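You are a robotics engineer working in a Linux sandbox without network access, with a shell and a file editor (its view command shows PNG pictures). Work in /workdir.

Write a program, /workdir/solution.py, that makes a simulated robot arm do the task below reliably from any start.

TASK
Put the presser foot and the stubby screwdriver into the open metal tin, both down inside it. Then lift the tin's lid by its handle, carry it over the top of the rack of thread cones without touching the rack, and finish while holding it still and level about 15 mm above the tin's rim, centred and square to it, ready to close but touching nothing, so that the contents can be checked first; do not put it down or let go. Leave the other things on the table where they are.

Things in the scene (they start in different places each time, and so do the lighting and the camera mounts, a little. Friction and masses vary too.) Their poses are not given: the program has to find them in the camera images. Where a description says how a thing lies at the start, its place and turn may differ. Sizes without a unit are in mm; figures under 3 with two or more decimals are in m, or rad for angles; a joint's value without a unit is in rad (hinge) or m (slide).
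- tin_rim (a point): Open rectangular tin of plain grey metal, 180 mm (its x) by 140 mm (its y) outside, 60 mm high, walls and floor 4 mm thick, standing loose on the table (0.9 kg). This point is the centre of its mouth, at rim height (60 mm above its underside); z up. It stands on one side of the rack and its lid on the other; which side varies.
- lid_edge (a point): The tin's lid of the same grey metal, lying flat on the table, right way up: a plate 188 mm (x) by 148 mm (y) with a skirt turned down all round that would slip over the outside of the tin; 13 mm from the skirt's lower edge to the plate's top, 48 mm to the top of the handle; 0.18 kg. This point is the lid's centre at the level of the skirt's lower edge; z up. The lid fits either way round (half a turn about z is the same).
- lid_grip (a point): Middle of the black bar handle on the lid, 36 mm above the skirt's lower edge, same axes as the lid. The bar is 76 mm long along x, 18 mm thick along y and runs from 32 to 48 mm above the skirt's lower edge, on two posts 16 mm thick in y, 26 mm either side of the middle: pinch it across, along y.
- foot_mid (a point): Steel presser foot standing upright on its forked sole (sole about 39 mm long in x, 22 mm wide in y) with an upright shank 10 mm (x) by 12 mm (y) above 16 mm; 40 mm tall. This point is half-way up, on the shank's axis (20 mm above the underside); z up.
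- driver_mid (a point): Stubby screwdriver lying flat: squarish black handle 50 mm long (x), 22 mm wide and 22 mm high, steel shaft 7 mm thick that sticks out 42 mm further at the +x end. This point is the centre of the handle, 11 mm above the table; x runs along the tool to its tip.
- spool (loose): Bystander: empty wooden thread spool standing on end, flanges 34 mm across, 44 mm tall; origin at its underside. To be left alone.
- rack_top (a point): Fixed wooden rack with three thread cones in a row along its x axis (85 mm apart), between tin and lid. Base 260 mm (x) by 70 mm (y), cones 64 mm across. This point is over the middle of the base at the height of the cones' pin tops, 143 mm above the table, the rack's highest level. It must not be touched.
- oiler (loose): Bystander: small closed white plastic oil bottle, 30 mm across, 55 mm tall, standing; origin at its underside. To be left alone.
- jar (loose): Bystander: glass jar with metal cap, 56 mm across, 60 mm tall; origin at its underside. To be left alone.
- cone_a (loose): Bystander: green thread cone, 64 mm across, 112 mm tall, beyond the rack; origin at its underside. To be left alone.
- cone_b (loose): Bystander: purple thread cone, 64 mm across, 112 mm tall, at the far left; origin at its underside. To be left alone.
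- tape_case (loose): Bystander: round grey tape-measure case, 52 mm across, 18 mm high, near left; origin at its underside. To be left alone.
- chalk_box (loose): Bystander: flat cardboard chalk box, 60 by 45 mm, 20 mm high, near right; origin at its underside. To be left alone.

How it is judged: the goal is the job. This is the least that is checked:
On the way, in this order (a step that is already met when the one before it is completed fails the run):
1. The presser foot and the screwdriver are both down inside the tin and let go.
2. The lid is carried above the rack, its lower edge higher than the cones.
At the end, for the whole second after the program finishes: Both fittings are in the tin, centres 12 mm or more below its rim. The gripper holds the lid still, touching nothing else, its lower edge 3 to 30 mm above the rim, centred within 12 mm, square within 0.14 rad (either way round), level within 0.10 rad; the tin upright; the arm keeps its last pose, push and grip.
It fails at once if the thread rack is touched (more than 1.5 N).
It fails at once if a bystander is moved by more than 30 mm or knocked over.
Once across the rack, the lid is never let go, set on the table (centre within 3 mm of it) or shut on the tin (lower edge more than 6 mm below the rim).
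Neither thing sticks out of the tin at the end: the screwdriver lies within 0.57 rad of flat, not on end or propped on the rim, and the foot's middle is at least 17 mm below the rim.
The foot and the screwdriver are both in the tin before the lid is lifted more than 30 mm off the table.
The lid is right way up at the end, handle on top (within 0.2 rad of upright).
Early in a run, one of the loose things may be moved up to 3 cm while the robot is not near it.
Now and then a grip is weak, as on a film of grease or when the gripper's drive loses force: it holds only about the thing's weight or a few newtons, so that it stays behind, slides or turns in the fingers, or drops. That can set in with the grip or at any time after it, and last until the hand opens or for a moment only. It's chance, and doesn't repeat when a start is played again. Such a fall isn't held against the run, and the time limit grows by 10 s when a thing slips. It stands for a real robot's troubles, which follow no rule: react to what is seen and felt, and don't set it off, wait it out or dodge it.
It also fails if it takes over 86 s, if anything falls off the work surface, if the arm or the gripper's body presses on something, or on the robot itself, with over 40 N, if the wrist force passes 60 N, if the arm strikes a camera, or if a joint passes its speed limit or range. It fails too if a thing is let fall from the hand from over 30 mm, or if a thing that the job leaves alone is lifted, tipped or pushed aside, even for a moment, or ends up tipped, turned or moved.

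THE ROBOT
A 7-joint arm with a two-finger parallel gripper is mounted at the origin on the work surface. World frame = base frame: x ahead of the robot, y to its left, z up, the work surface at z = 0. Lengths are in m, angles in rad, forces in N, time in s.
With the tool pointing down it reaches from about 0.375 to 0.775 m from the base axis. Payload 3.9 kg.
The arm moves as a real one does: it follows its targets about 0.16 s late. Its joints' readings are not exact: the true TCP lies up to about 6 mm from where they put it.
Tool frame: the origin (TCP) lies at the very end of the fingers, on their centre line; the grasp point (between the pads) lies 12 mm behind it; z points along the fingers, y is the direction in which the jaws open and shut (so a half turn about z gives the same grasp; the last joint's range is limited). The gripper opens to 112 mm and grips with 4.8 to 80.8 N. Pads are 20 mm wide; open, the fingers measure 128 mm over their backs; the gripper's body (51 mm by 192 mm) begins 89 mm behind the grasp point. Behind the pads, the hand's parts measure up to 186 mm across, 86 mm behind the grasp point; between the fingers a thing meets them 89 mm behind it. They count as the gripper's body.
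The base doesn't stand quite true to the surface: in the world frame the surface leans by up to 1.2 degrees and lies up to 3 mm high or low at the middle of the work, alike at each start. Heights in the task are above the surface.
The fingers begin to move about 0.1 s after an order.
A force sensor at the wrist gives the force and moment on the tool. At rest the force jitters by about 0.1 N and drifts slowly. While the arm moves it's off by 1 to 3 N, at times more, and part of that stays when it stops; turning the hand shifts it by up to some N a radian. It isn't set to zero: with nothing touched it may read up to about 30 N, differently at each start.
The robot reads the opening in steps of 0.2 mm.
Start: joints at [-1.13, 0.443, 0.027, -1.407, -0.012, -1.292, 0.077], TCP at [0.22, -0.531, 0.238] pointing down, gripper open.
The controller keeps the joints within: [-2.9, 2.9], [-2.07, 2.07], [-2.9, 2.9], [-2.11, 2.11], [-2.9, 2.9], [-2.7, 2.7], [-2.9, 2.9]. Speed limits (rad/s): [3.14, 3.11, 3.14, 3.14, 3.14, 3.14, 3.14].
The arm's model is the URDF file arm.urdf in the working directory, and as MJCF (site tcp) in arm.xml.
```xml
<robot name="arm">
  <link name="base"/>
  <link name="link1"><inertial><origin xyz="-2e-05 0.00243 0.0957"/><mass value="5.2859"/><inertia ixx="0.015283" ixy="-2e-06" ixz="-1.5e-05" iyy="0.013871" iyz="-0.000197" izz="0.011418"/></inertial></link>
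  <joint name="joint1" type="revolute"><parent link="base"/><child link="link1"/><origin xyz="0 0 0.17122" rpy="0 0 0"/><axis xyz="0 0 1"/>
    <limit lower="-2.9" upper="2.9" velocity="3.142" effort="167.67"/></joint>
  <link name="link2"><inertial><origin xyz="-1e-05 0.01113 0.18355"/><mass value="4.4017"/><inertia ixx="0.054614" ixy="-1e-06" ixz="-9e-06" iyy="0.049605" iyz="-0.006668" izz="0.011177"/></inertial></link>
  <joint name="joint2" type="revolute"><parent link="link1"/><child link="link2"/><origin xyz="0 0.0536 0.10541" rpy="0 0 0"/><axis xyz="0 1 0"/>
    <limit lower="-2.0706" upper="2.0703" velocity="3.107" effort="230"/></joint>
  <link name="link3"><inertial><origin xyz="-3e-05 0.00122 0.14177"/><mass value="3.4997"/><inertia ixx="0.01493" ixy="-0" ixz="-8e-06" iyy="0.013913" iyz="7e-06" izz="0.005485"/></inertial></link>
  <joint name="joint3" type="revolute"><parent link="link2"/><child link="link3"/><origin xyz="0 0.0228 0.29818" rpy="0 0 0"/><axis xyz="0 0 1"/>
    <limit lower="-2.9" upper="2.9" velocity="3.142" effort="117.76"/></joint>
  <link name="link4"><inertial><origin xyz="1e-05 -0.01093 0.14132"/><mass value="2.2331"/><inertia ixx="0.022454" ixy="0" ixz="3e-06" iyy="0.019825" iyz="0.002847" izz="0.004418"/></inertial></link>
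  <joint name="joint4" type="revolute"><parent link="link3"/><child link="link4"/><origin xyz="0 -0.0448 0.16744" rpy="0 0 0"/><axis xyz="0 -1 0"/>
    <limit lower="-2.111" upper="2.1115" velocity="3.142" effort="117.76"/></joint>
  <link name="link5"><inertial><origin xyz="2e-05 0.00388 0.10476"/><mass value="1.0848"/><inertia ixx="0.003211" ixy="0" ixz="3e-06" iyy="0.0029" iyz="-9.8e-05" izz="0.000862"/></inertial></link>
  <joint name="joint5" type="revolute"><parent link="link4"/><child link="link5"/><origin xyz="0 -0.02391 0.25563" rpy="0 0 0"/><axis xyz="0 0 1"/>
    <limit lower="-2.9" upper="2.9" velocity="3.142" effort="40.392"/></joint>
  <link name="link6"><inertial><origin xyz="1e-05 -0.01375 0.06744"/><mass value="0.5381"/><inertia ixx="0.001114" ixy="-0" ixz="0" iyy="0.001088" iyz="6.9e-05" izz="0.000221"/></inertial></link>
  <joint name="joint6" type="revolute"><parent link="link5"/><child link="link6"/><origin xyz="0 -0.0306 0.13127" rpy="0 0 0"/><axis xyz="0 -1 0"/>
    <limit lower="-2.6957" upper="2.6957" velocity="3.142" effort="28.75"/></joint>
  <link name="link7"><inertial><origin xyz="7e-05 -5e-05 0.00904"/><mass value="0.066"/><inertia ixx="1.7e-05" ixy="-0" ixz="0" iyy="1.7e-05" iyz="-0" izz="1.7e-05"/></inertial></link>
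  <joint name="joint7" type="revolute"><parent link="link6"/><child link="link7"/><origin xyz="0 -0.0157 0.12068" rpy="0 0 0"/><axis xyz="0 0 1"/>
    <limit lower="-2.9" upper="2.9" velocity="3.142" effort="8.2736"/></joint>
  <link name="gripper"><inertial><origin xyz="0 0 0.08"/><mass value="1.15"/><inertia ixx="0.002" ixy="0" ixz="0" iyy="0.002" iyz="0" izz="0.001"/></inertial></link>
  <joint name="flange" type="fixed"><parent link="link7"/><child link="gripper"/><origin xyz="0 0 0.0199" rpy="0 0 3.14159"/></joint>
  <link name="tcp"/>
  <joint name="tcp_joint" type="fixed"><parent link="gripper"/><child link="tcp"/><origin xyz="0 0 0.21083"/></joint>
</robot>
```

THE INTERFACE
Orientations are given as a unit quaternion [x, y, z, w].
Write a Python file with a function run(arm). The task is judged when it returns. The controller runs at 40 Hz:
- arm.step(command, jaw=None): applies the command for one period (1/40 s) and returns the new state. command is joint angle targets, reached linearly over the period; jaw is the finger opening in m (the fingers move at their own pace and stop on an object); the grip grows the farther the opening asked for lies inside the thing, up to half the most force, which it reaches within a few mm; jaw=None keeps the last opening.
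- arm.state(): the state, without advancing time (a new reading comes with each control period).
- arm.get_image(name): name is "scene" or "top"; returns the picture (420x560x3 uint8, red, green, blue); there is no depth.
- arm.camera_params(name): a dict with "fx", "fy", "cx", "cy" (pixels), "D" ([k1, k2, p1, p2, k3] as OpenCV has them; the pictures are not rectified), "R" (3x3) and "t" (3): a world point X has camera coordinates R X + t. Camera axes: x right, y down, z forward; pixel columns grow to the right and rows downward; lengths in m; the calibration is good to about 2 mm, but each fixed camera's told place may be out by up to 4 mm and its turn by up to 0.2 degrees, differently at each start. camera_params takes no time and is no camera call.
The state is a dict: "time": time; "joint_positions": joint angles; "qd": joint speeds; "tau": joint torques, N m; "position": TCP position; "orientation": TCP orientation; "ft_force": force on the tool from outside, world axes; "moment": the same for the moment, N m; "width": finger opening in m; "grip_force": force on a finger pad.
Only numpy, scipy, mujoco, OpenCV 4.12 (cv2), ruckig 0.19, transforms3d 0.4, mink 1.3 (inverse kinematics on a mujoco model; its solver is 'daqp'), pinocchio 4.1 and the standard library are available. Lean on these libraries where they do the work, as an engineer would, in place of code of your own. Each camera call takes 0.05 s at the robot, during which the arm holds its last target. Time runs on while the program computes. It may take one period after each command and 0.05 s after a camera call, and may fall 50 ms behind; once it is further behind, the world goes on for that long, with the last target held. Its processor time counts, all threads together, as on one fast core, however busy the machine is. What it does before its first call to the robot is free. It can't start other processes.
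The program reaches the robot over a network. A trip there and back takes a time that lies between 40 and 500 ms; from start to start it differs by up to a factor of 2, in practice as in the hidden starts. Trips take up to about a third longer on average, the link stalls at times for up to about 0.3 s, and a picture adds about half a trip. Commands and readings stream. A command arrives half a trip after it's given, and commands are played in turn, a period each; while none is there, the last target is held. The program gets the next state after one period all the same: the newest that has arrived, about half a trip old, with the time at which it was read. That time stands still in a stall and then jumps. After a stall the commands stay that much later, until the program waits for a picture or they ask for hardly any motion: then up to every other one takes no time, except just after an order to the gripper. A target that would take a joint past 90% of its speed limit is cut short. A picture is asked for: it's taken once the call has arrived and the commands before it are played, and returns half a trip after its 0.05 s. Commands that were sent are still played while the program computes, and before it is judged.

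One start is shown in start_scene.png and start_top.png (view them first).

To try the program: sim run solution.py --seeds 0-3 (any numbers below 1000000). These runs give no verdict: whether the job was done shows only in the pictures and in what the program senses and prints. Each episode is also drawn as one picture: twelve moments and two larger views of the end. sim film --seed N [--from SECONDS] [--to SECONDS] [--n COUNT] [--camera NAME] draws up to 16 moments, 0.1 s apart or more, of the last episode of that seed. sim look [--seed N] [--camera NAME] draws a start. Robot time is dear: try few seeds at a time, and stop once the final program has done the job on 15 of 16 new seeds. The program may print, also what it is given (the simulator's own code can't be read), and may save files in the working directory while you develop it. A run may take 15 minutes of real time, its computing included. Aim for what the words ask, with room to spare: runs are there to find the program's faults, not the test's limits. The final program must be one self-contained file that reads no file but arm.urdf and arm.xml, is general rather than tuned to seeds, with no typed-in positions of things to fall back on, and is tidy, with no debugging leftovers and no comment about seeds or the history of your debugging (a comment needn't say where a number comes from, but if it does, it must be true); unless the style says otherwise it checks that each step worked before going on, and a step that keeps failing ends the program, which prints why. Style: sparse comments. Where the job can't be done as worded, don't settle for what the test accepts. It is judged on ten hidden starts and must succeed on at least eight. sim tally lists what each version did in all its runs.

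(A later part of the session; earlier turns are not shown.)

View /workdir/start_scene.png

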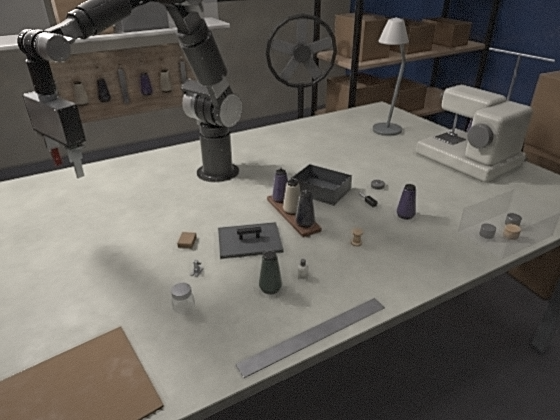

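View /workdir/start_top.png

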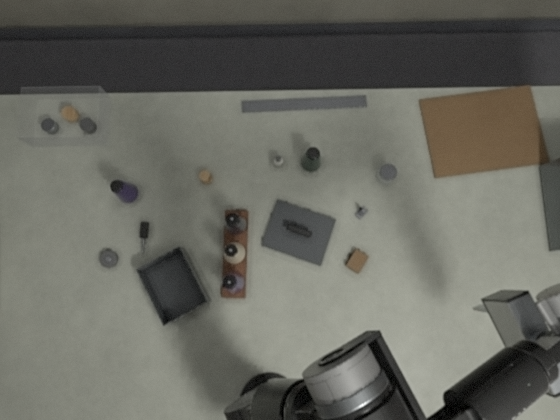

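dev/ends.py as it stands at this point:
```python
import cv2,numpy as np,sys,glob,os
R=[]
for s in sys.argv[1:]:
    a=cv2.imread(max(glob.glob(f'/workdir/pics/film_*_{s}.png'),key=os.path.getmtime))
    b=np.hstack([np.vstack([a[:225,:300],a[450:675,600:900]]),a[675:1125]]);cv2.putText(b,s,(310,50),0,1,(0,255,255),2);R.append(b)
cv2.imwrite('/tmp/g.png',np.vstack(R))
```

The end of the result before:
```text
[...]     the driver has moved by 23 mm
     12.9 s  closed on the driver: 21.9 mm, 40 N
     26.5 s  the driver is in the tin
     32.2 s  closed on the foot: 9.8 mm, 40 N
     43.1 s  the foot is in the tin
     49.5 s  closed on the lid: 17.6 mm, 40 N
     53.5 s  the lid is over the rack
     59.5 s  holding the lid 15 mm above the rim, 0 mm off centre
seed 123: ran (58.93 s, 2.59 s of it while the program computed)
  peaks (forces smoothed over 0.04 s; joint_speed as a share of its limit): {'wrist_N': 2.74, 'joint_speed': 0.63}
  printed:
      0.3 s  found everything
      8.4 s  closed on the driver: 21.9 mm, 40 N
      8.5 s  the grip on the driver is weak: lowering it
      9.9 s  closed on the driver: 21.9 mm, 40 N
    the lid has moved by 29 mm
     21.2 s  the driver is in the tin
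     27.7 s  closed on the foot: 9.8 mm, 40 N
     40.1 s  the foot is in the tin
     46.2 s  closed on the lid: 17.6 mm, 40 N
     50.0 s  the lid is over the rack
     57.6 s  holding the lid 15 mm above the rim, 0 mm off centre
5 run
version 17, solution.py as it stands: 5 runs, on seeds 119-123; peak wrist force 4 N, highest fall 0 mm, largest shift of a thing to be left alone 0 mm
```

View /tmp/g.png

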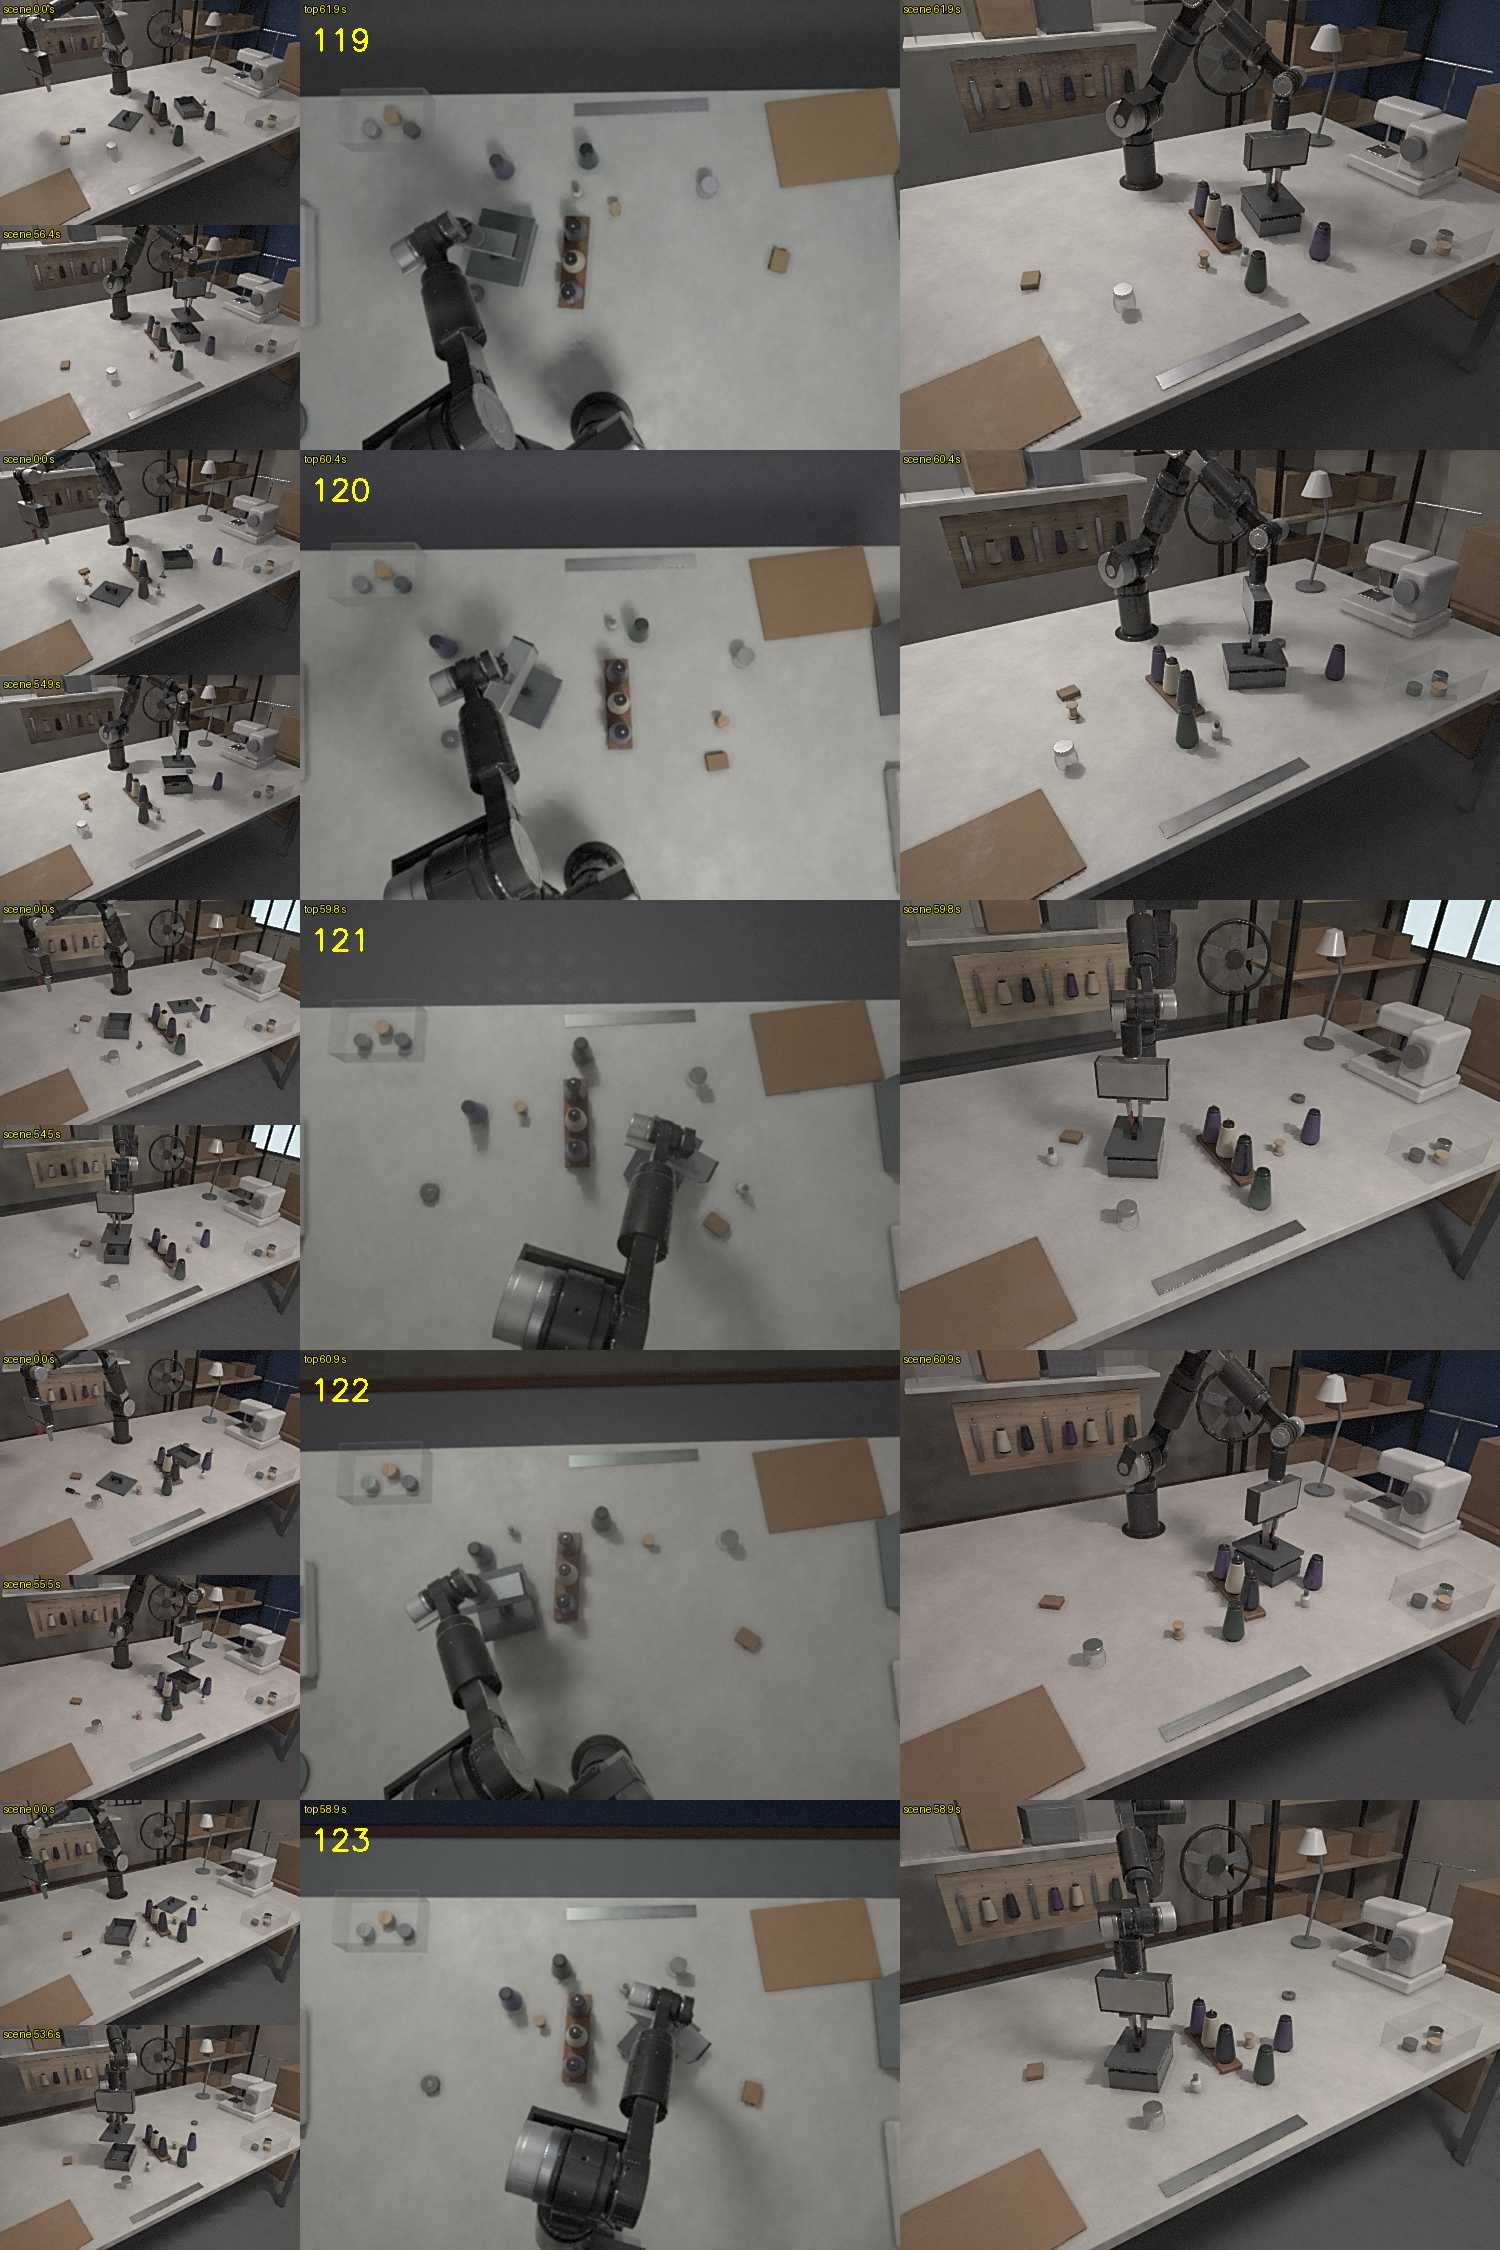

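```bash
cd /workdir; sim run solution.py --seeds 124-127 | grep -v drawn; sim tally | tail -1; python dev/ends.py 124 125 126 127
```

View /tmp/g.png

```text
seed 124: ran (60.72 s, 3.45 s of it while the program computed)
  peaks (forces smoothed over 0.04 s; joint_speed as a share of its limit): {'wrist_N': 2.9, 'joint_speed': 0.43}
  printed:
      0.5 s  found everything
    the foot has moved by 21 mm
     11.6 s  closed on the driver: 21.9 mm, 40 N
     23.4 s  the driver is in the tin
     30.0 s  closed on the foot: 9.8 mm, 40 N
     41.8 s  the foot is in the tin
     48.2 s  closed on the lid: 17.6 mm, 40 N
     52.4 s  the lid is over the rack
     59.3 s  holding the lid 15 mm above the rim, 1 mm off centre
seed 125: ran (55.7 s, 3.26 s of it while the program computed)
  peaks (forces smoothed over 0.04 s; joint_speed as a share of its limit): {'wrist_N': 2.62, 'joint_speed': 0.63}
  printed:
      0.3 s  found everything
    the tin has moved by 16 mm
      8.8 s  closed on the driver: 21.9 mm, 40 N
     19.9 s  the driver is in the tin
     26.5 s  closed on the foot: 9.8 mm, 40 N
     37.7 s  the foot is in the tin
     43.9 s  closed on the lid: 17.6 mm, 40 N
     47.6 s  the lid is over the rack
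     54.3 s  holding the lid 15 mm above the rim, 0 mm off centre
seed 126: ran (60.33 s, 3.3 s of it while the program computed)
  peaks (forces smoothed over 0.04 s; joint_speed as a share of its limit): {'wrist_N': 2.81, 'joint_speed': 0.59}
  printed:
      0.3 s  found everything
    the driver has moved by 18 mm
     11.8 s  closed on the driver: 21.9 mm, 40 N
     25.7 s  the driver is in the tin
     31.8 s  closed on the foot: 9.8 mm, 40 N
     42.7 s  the foot is in the tin
     48.8 s  closed on the lid: 17.6 mm, 40 N
     52.3 s  the lid is over the rack
     58.9 s  holding the lid 15 mm above the rim, 0 mm off centre
seed 127: ran (60.43 s, 2.78 s of it while the program computed)
  peaks (forces smoothed over 0.04 s; joint_speed as a share of its limit): {'wrist_N': 3.58, 'joint_speed': 0.64}
  printed:
      0.3 s  found everything
    the lid has moved by 16 mm
      9.0 s  closed on the driver: 21.9 mm, 40 N
     22.4 s  the driver is in the tin
     28.9 s  closed on the foot: 9.8 mm, 40 N
     41.6 s  the foot is in the tin
     47.5 s  closed on the lid: 17.6 mm, 40 N
     51.4 s  the lid is over the rack
     59.0 s  holding the lid 15 mm above the rim, 1 mm off centre
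4 run
version 17, solution.py as it stands: 9 runs, on seeds 119-127; peak wrist force 4 N, highest fall 1 mm, largest shift of a thing to be left alone 0 mm
```

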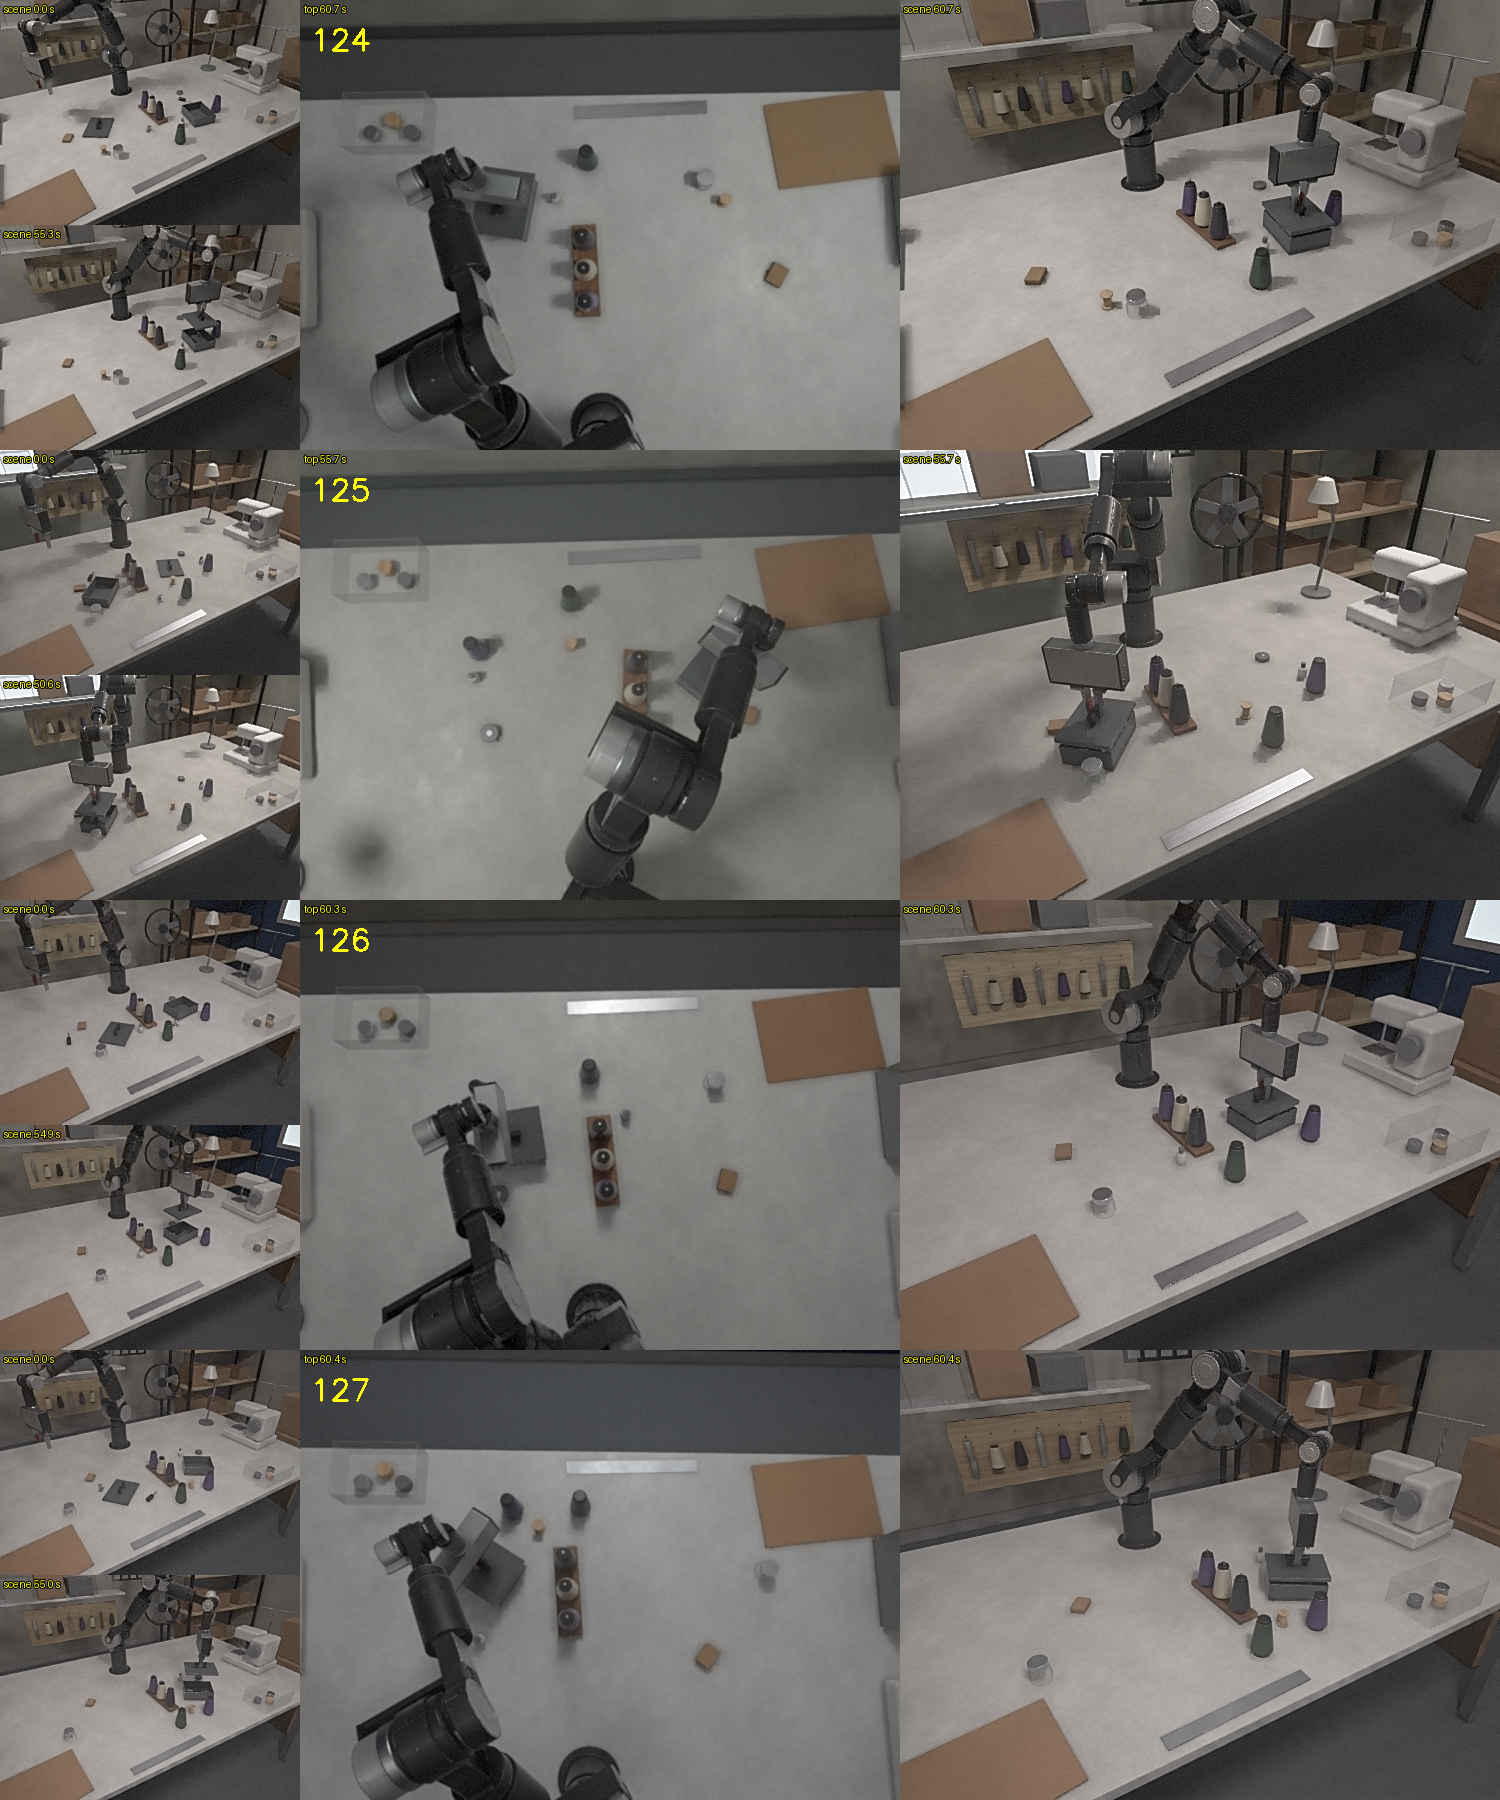

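```bash
cd /workdir; sim run solution.py --seeds 128-131 | grep -v drawn; sim tally | tail -1; python dev/ends.py 128 129 130 131
```

View /tmp/g.png

```text
seed 128: ran (63.01 s, 2.85 s of it while the program computed)
  peaks (forces smoothed over 0.04 s; joint_speed as a share of its limit): {'wrist_N': 3.56, 'joint_speed': 0.63}
  printed:
      0.4 s  found everything
    the foot has moved by 28 mm
     10.7 s  closed on the driver: 21.9 mm, 40 N
     24.5 s  the driver is in the tin
     30.5 s  closed on the foot: 9.8 mm, 40 N
     43.2 s  the foot is in the tin
     50.3 s  closed on the lid: 17.6 mm, 40 N
     54.1 s  the lid is over the rack
     61.6 s  holding the lid 15 mm above the rim, 0 mm off centre
seed 129: ran (56.83 s, 3.01 s of it while the program computed)
  peaks (forces smoothed over 0.04 s; joint_speed as a share of its limit): {'wrist_N': 3.98, 'joint_speed': 0.61}
  printed:
      0.3 s  found everything
    the foot has moved by 24 mm
     10.8 s  closed on the driver: 21.9 mm, 40 N
     23.7 s  the driver is in the tin
     29.7 s  closed on the foot: 9.8 mm, 40 N
     40.0 s  the foot is in the tin
     45.4 s  closed on the lid: 17.6 mm, 40 N
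     49.1 s  the lid is over the rack
     55.4 s  holding the lid 15 mm above the rim, 0 mm off centre
seed 130: ran (61.86 s, 4.18 s of it while the program computed)
  peaks (forces smoothed over 0.04 s; joint_speed as a share of its limit): {'wrist_N': 3.87, 'joint_speed': 0.72}
  printed:
      0.4 s  found everything
    the tin has moved by 16 mm
     11.8 s  closed on the driver: 21.9 mm, 40 N
     23.9 s  the driver is in the tin
     31.1 s  closed on the foot: 9.8 mm, 40 N
     43.2 s  the foot is in the tin
     49.6 s  closed on the lid: 17.6 mm, 40 N
     53.4 s  the lid is over the rack
     60.5 s  holding the lid 15 mm above the rim, 1 mm off centre
seed 131: ran (63.73 s, 3.27 s of it while the program computed)
  peaks (forces smoothed over 0.04 s; joint_speed as a share of its limit): {'wrist_N': 2.81, 'joint_speed': 0.56}
  printed:
      0.3 s  found everything
    the foot has moved by 23 mm
      9.4 s  closed on the driver: 21.9 mm, 40 N
     10.3 s  the grip on the driver is weak: lowering it
     12.6 s  closed on the driver: 21.9 mm, 40 N
     26.1 s  the driver is in the tin
     34.6 s  closed on the foot: 9.8 mm, 40 N
     47.0 s  the foot is in the tin
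     52.9 s  closed on the lid: 17.6 mm, 40 N
     56.2 s  the lid is over the rack
     62.4 s  holding the lid 15 mm above the rim, 0 mm off centre
4 run
version 17, solution.py as it stands: 13 runs, on seeds 119-131; peak wrist force 4 N, highest fall 1 mm, largest shift of a thing to be left alone 0 mm
```

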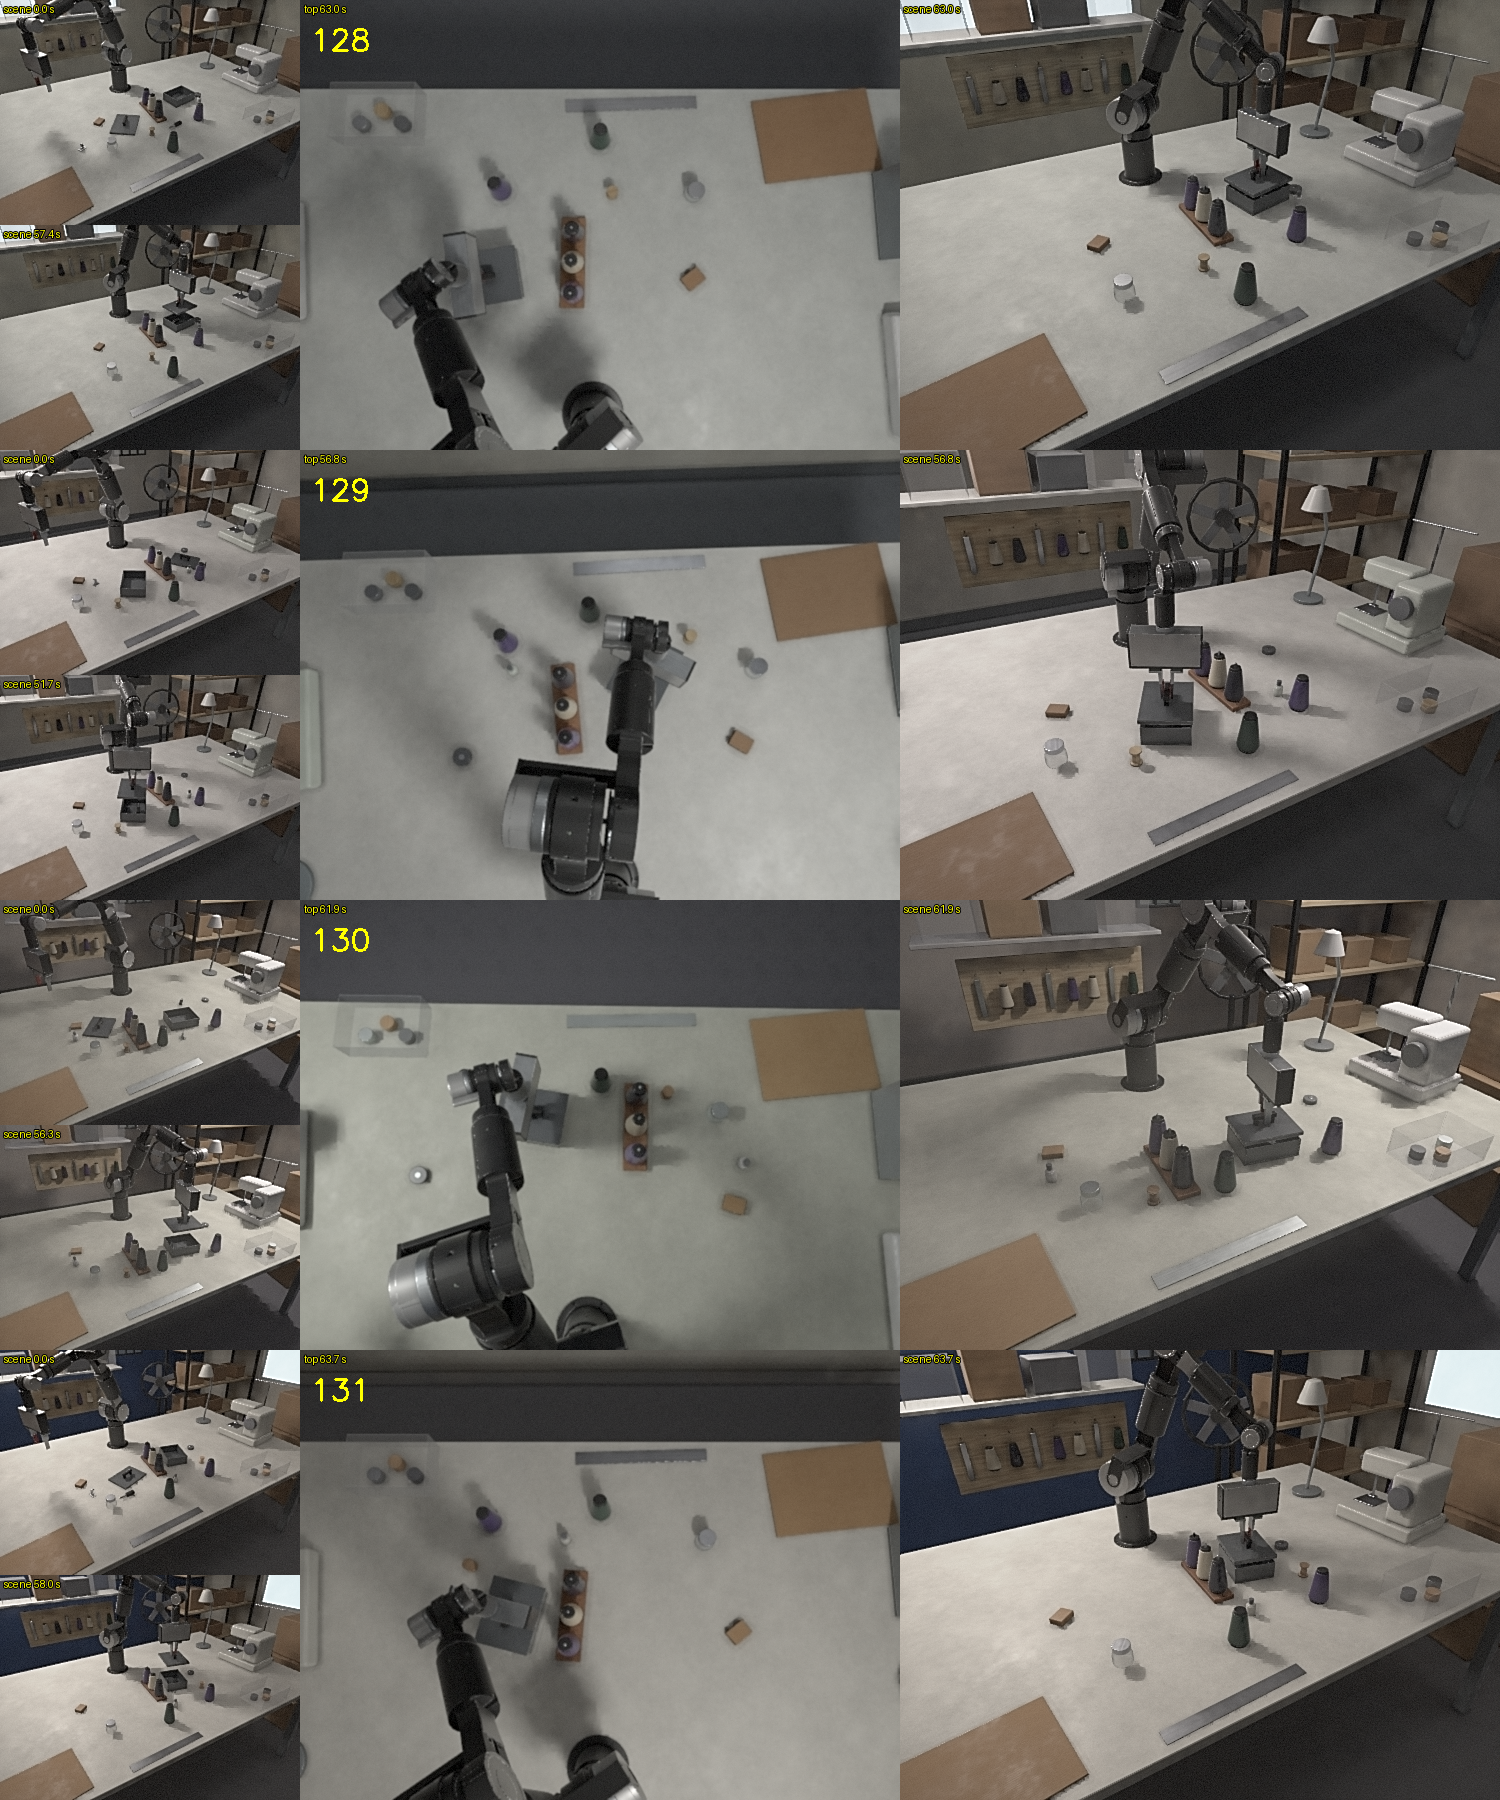

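```bash
cd /workdir; sim run solution.py --seeds 132-135 | grep -v drawn; sim tally | tail -5; python dev/ends.py 132 133 134 135
```

View /tmp/g.png

```text
seed 132: ran (58.51 s, 4.15 s of it while the program computed)
  peaks (forces smoothed over 0.04 s; joint_speed as a share of its limit): {'wrist_N': 2.99, 'joint_speed': 0.58}
  printed:
      0.4 s  found everything
    the foot has moved by 25 mm
     11.3 s  closed on the driver: 21.9 mm, 40 N
     23.7 s  the driver is in the tin
     29.8 s  closed on the foot: 9.8 mm, 40 N
     41.6 s  the foot is in the tin
     47.6 s  closed on the lid: 17.6 mm, 40 N
     50.8 s  the lid is over the rack
     57.1 s  holding the lid 14 mm above the rim, 0 mm off centre
seed 133: ran (57.18 s, 3.56 s of it while the program computed)
  peaks (forces smoothed over 0.04 s; joint_speed as a share of its limit): {'wrist_N': 3.33, 'joint_speed': 0.57}
  printed:
      0.3 s  found everything
      9.2 s  closed on the driver: 21.9 mm, 40 N
     22.0 s  the driver is in the tin
     28.7 s  closed on the foot: 10.5 mm, 40 N
     40.9 s  the foot is in the tin
     46.5 s  closed on the lid: 17.6 mm, 40 N
     49.8 s  the lid is over the rack
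     55.8 s  holding the lid 15 mm above the rim, 0 mm off centre
seed 134: ran (60.08 s, 2.88 s of it while the program computed)
  peaks (forces smoothed over 0.04 s; joint_speed as a share of its limit): {'wrist_N': 3.11, 'joint_speed': 0.61}
  printed:
      0.4 s  found everything
    the driver has moved by 23 mm
      9.8 s  closed on the driver: 21.9 mm, 40 N
     23.3 s  the driver is in the tin
     29.5 s  closed on the foot: 11.6 mm, 40 N
     41.1 s  the foot is in the tin
     47.3 s  closed on the lid: 17.6 mm, 40 N
     51.8 s  the lid is over the rack
     58.7 s  holding the lid 14 mm above the rim, 0 mm off centre
seed 135: ran (77.26 s, 4.72 s of it while the program computed)
  peaks (forces smoothed over 0.04 s; joint_speed as a share of its limit): {'wrist_N': 42.41, 'joint_speed': 0.57}
  printed:
      0.5 s  found everything
    the tin has moved by 24 mm
     10.5 s  closed on the driver: 22.1 mm, 39 N
     12.0 s  the grip on the driver is weak: lowering it
    felt a contact at [ 0.384 -0.213  0.008]
     25.2 s  closed on the driver: 21.9 mm, 40 N
     39.0 s  the driver is in the tin
     45.0 s  closed on the foot: 9.8 mm, 40 N
     56.8 s  the foot is in the tin
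     63.4 s  closed on the lid: 17.6 mm, 40 N
     63.5 s  the grip on the lid is weak: lowering it
     65.1 s  closed on the lid: 17.6 mm, 40 N
     68.9 s  the lid is over the rack
     75.9 s  holding the lid 15 mm above the rim, 0 mm off centre
4 run
version 13, inj_foot.py: 3 runs, on seeds 8,12,33; peak wrist force 39 N, highest fall 143 mm, largest shift of a thing to be left alone 3 mm
version 14, solution.py: 8 runs, on seeds 100-107; peak wrist force 4 N, highest fall 1 mm, largest shift of a thing to be left alone 0 mm
version 15, solution.py: 13 runs, on seeds 107-119; peak wrist force 19 N, highest fall 5 mm, largest shift of a thing to be left alone 0 mm
version 16, trial.py: 1 runs, on seeds 119; peak wrist force 3 N, highest fall 0 mm, largest shift of a thing to be left alone 0 mm
version 17, solution.py as it stands: 17 runs, on seeds 119-135; peak wrist force 42 N, highest fall 3 mm, largest shift of a thing to be left alone 0 mm
```

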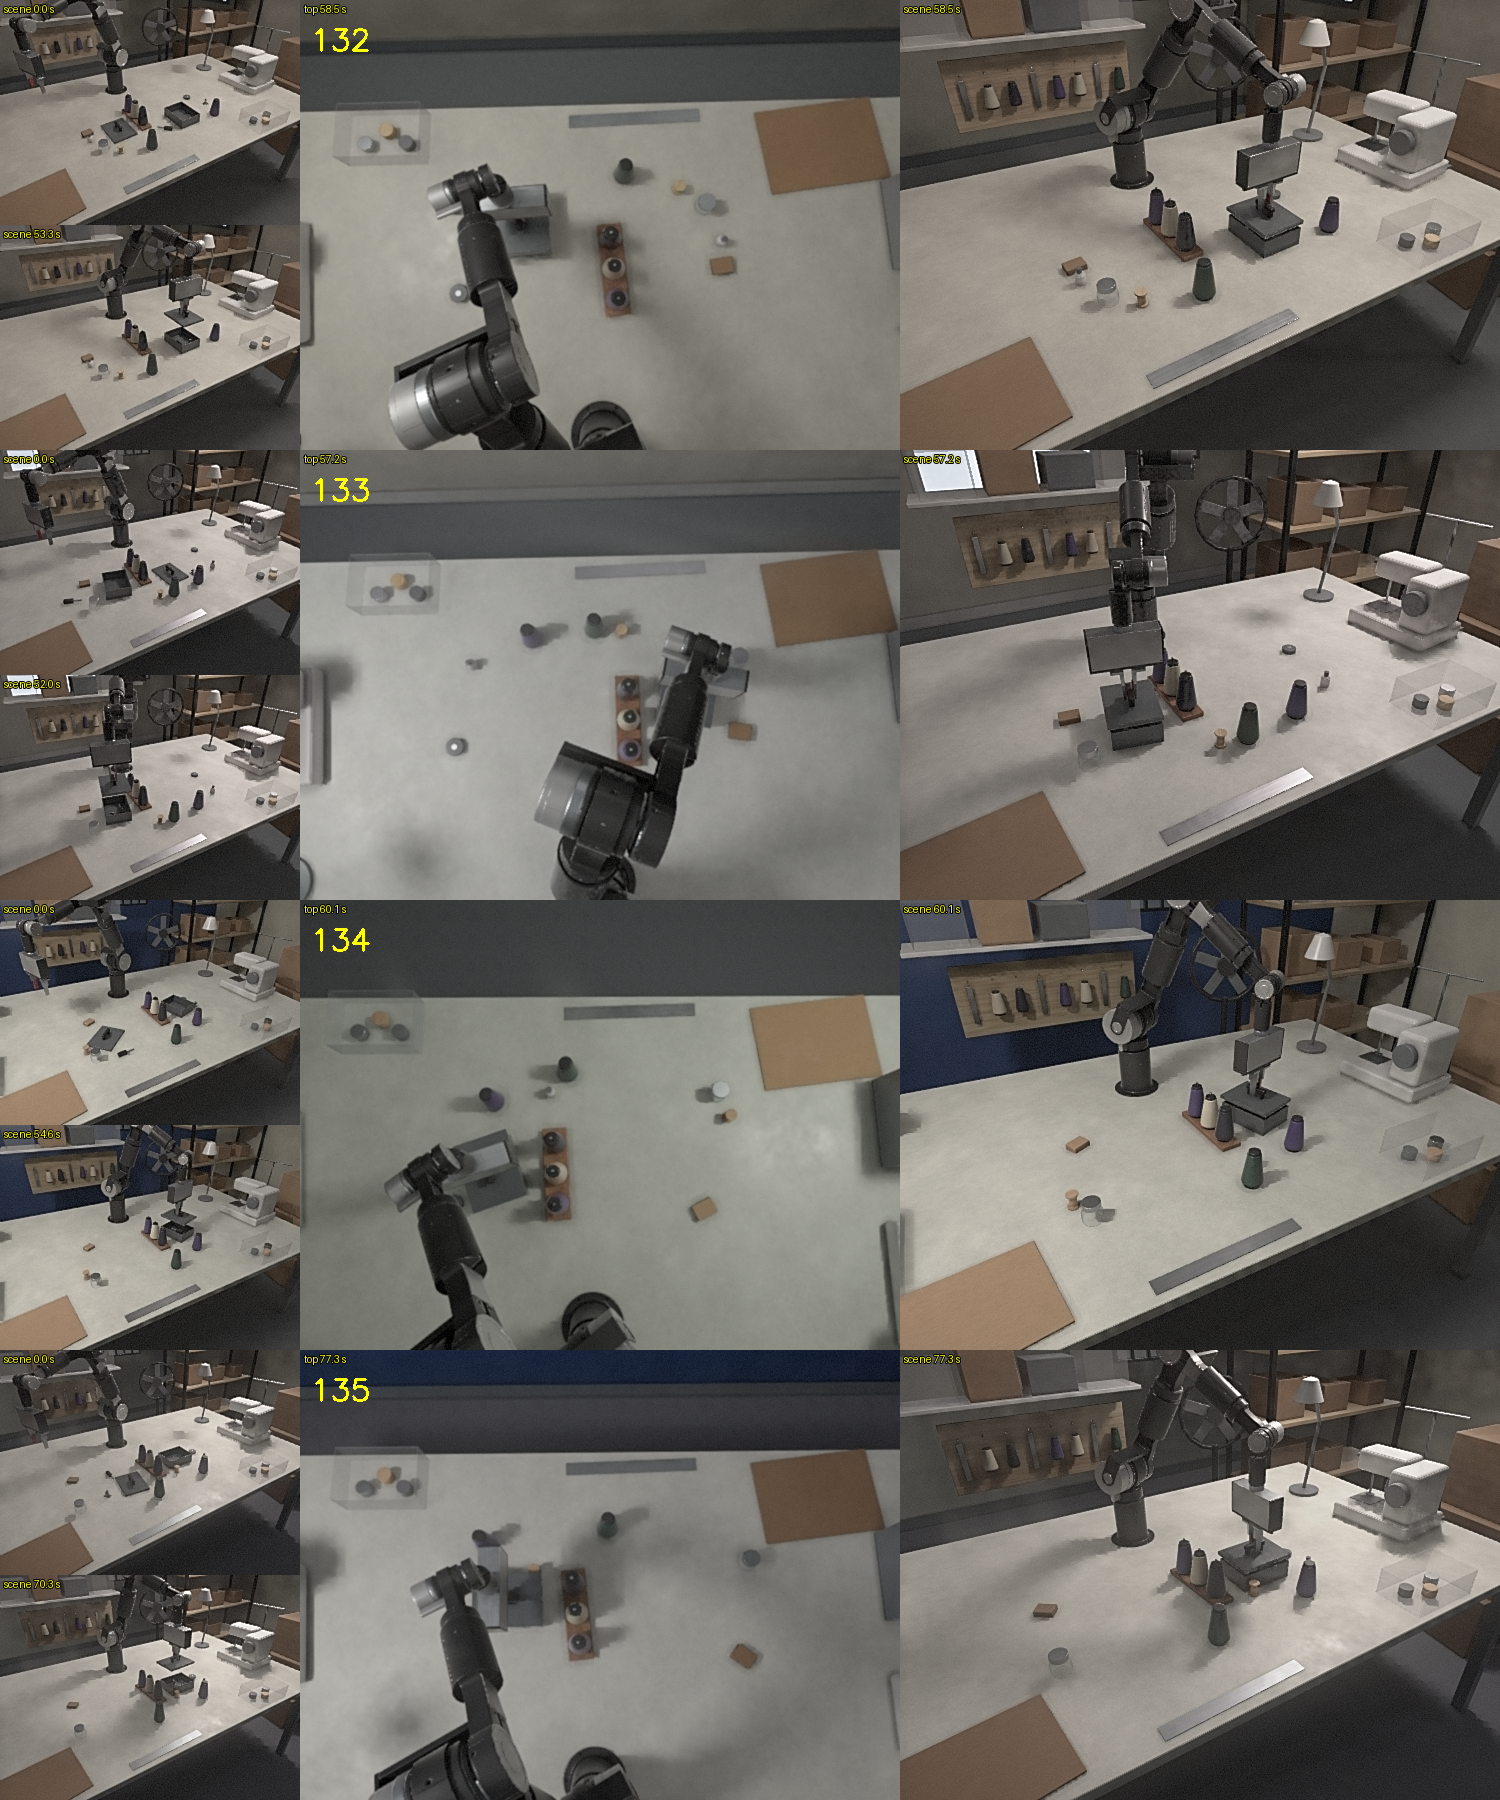

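```bash
cd /workdir; sim film --seed 135 --from 11 --to 17 --n 12 --camera scene; python - <<'E'
import ast,re
s=open('solution.py').read();t=ast.parse(s)
names=[n.name for n in ast.walk(t) if isinstance(n,(ast.FunctionDef,ast.ClassDef))]+[a.asname or a.name for n in ast.walk(t) if isinstance(n,(ast.Import,ast.ImportFrom)) for a in n.names]+re.findall(r'\b[A-Z][A-Z_]{2,}\b',s)
print('unused:',[n for n in set(names) if len(re.findall(r'\b'+n+r'\b',s))<2], 'open(' in s)
E
cp $(ls -t pics/*135* | head -1) /tmp/g.png
```

View /tmp/g.png

```text
picture: /workdir/pics/part_3_135.png
unused: ['INTER_LINEAR', 'MORPH_ELLIPSE', 'BORDER_CONSTANT', 'INTER_NEAREST', 'INTER_CUBIC', 'TM_CCORR'] False
```

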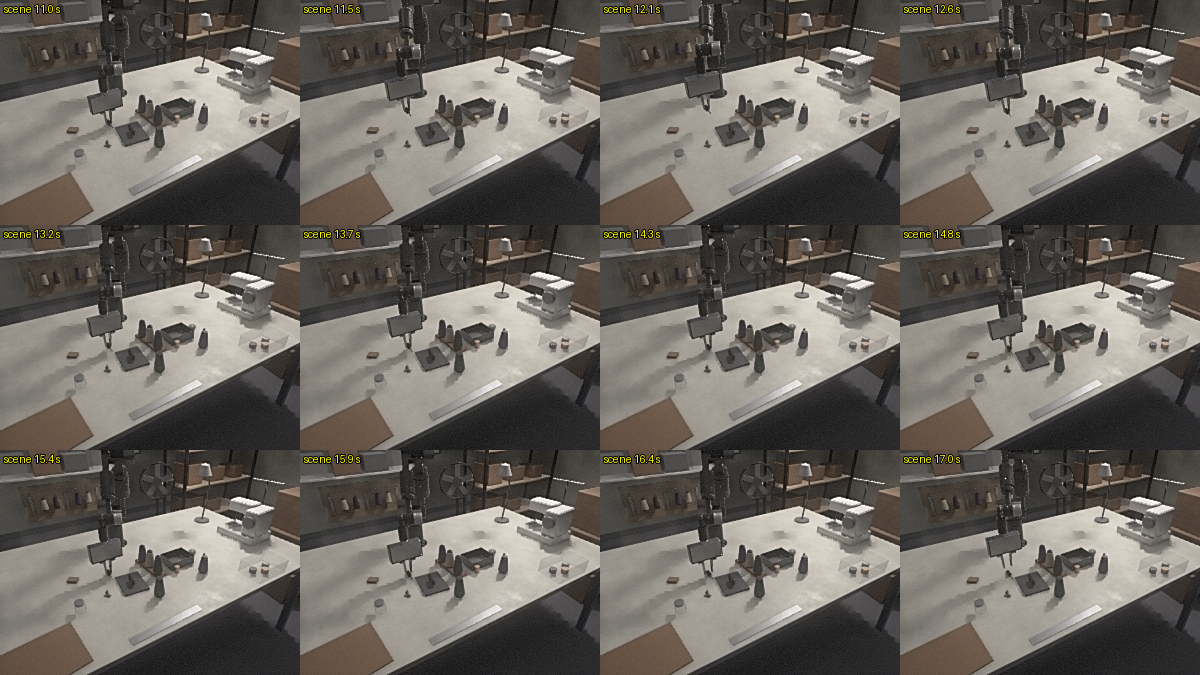

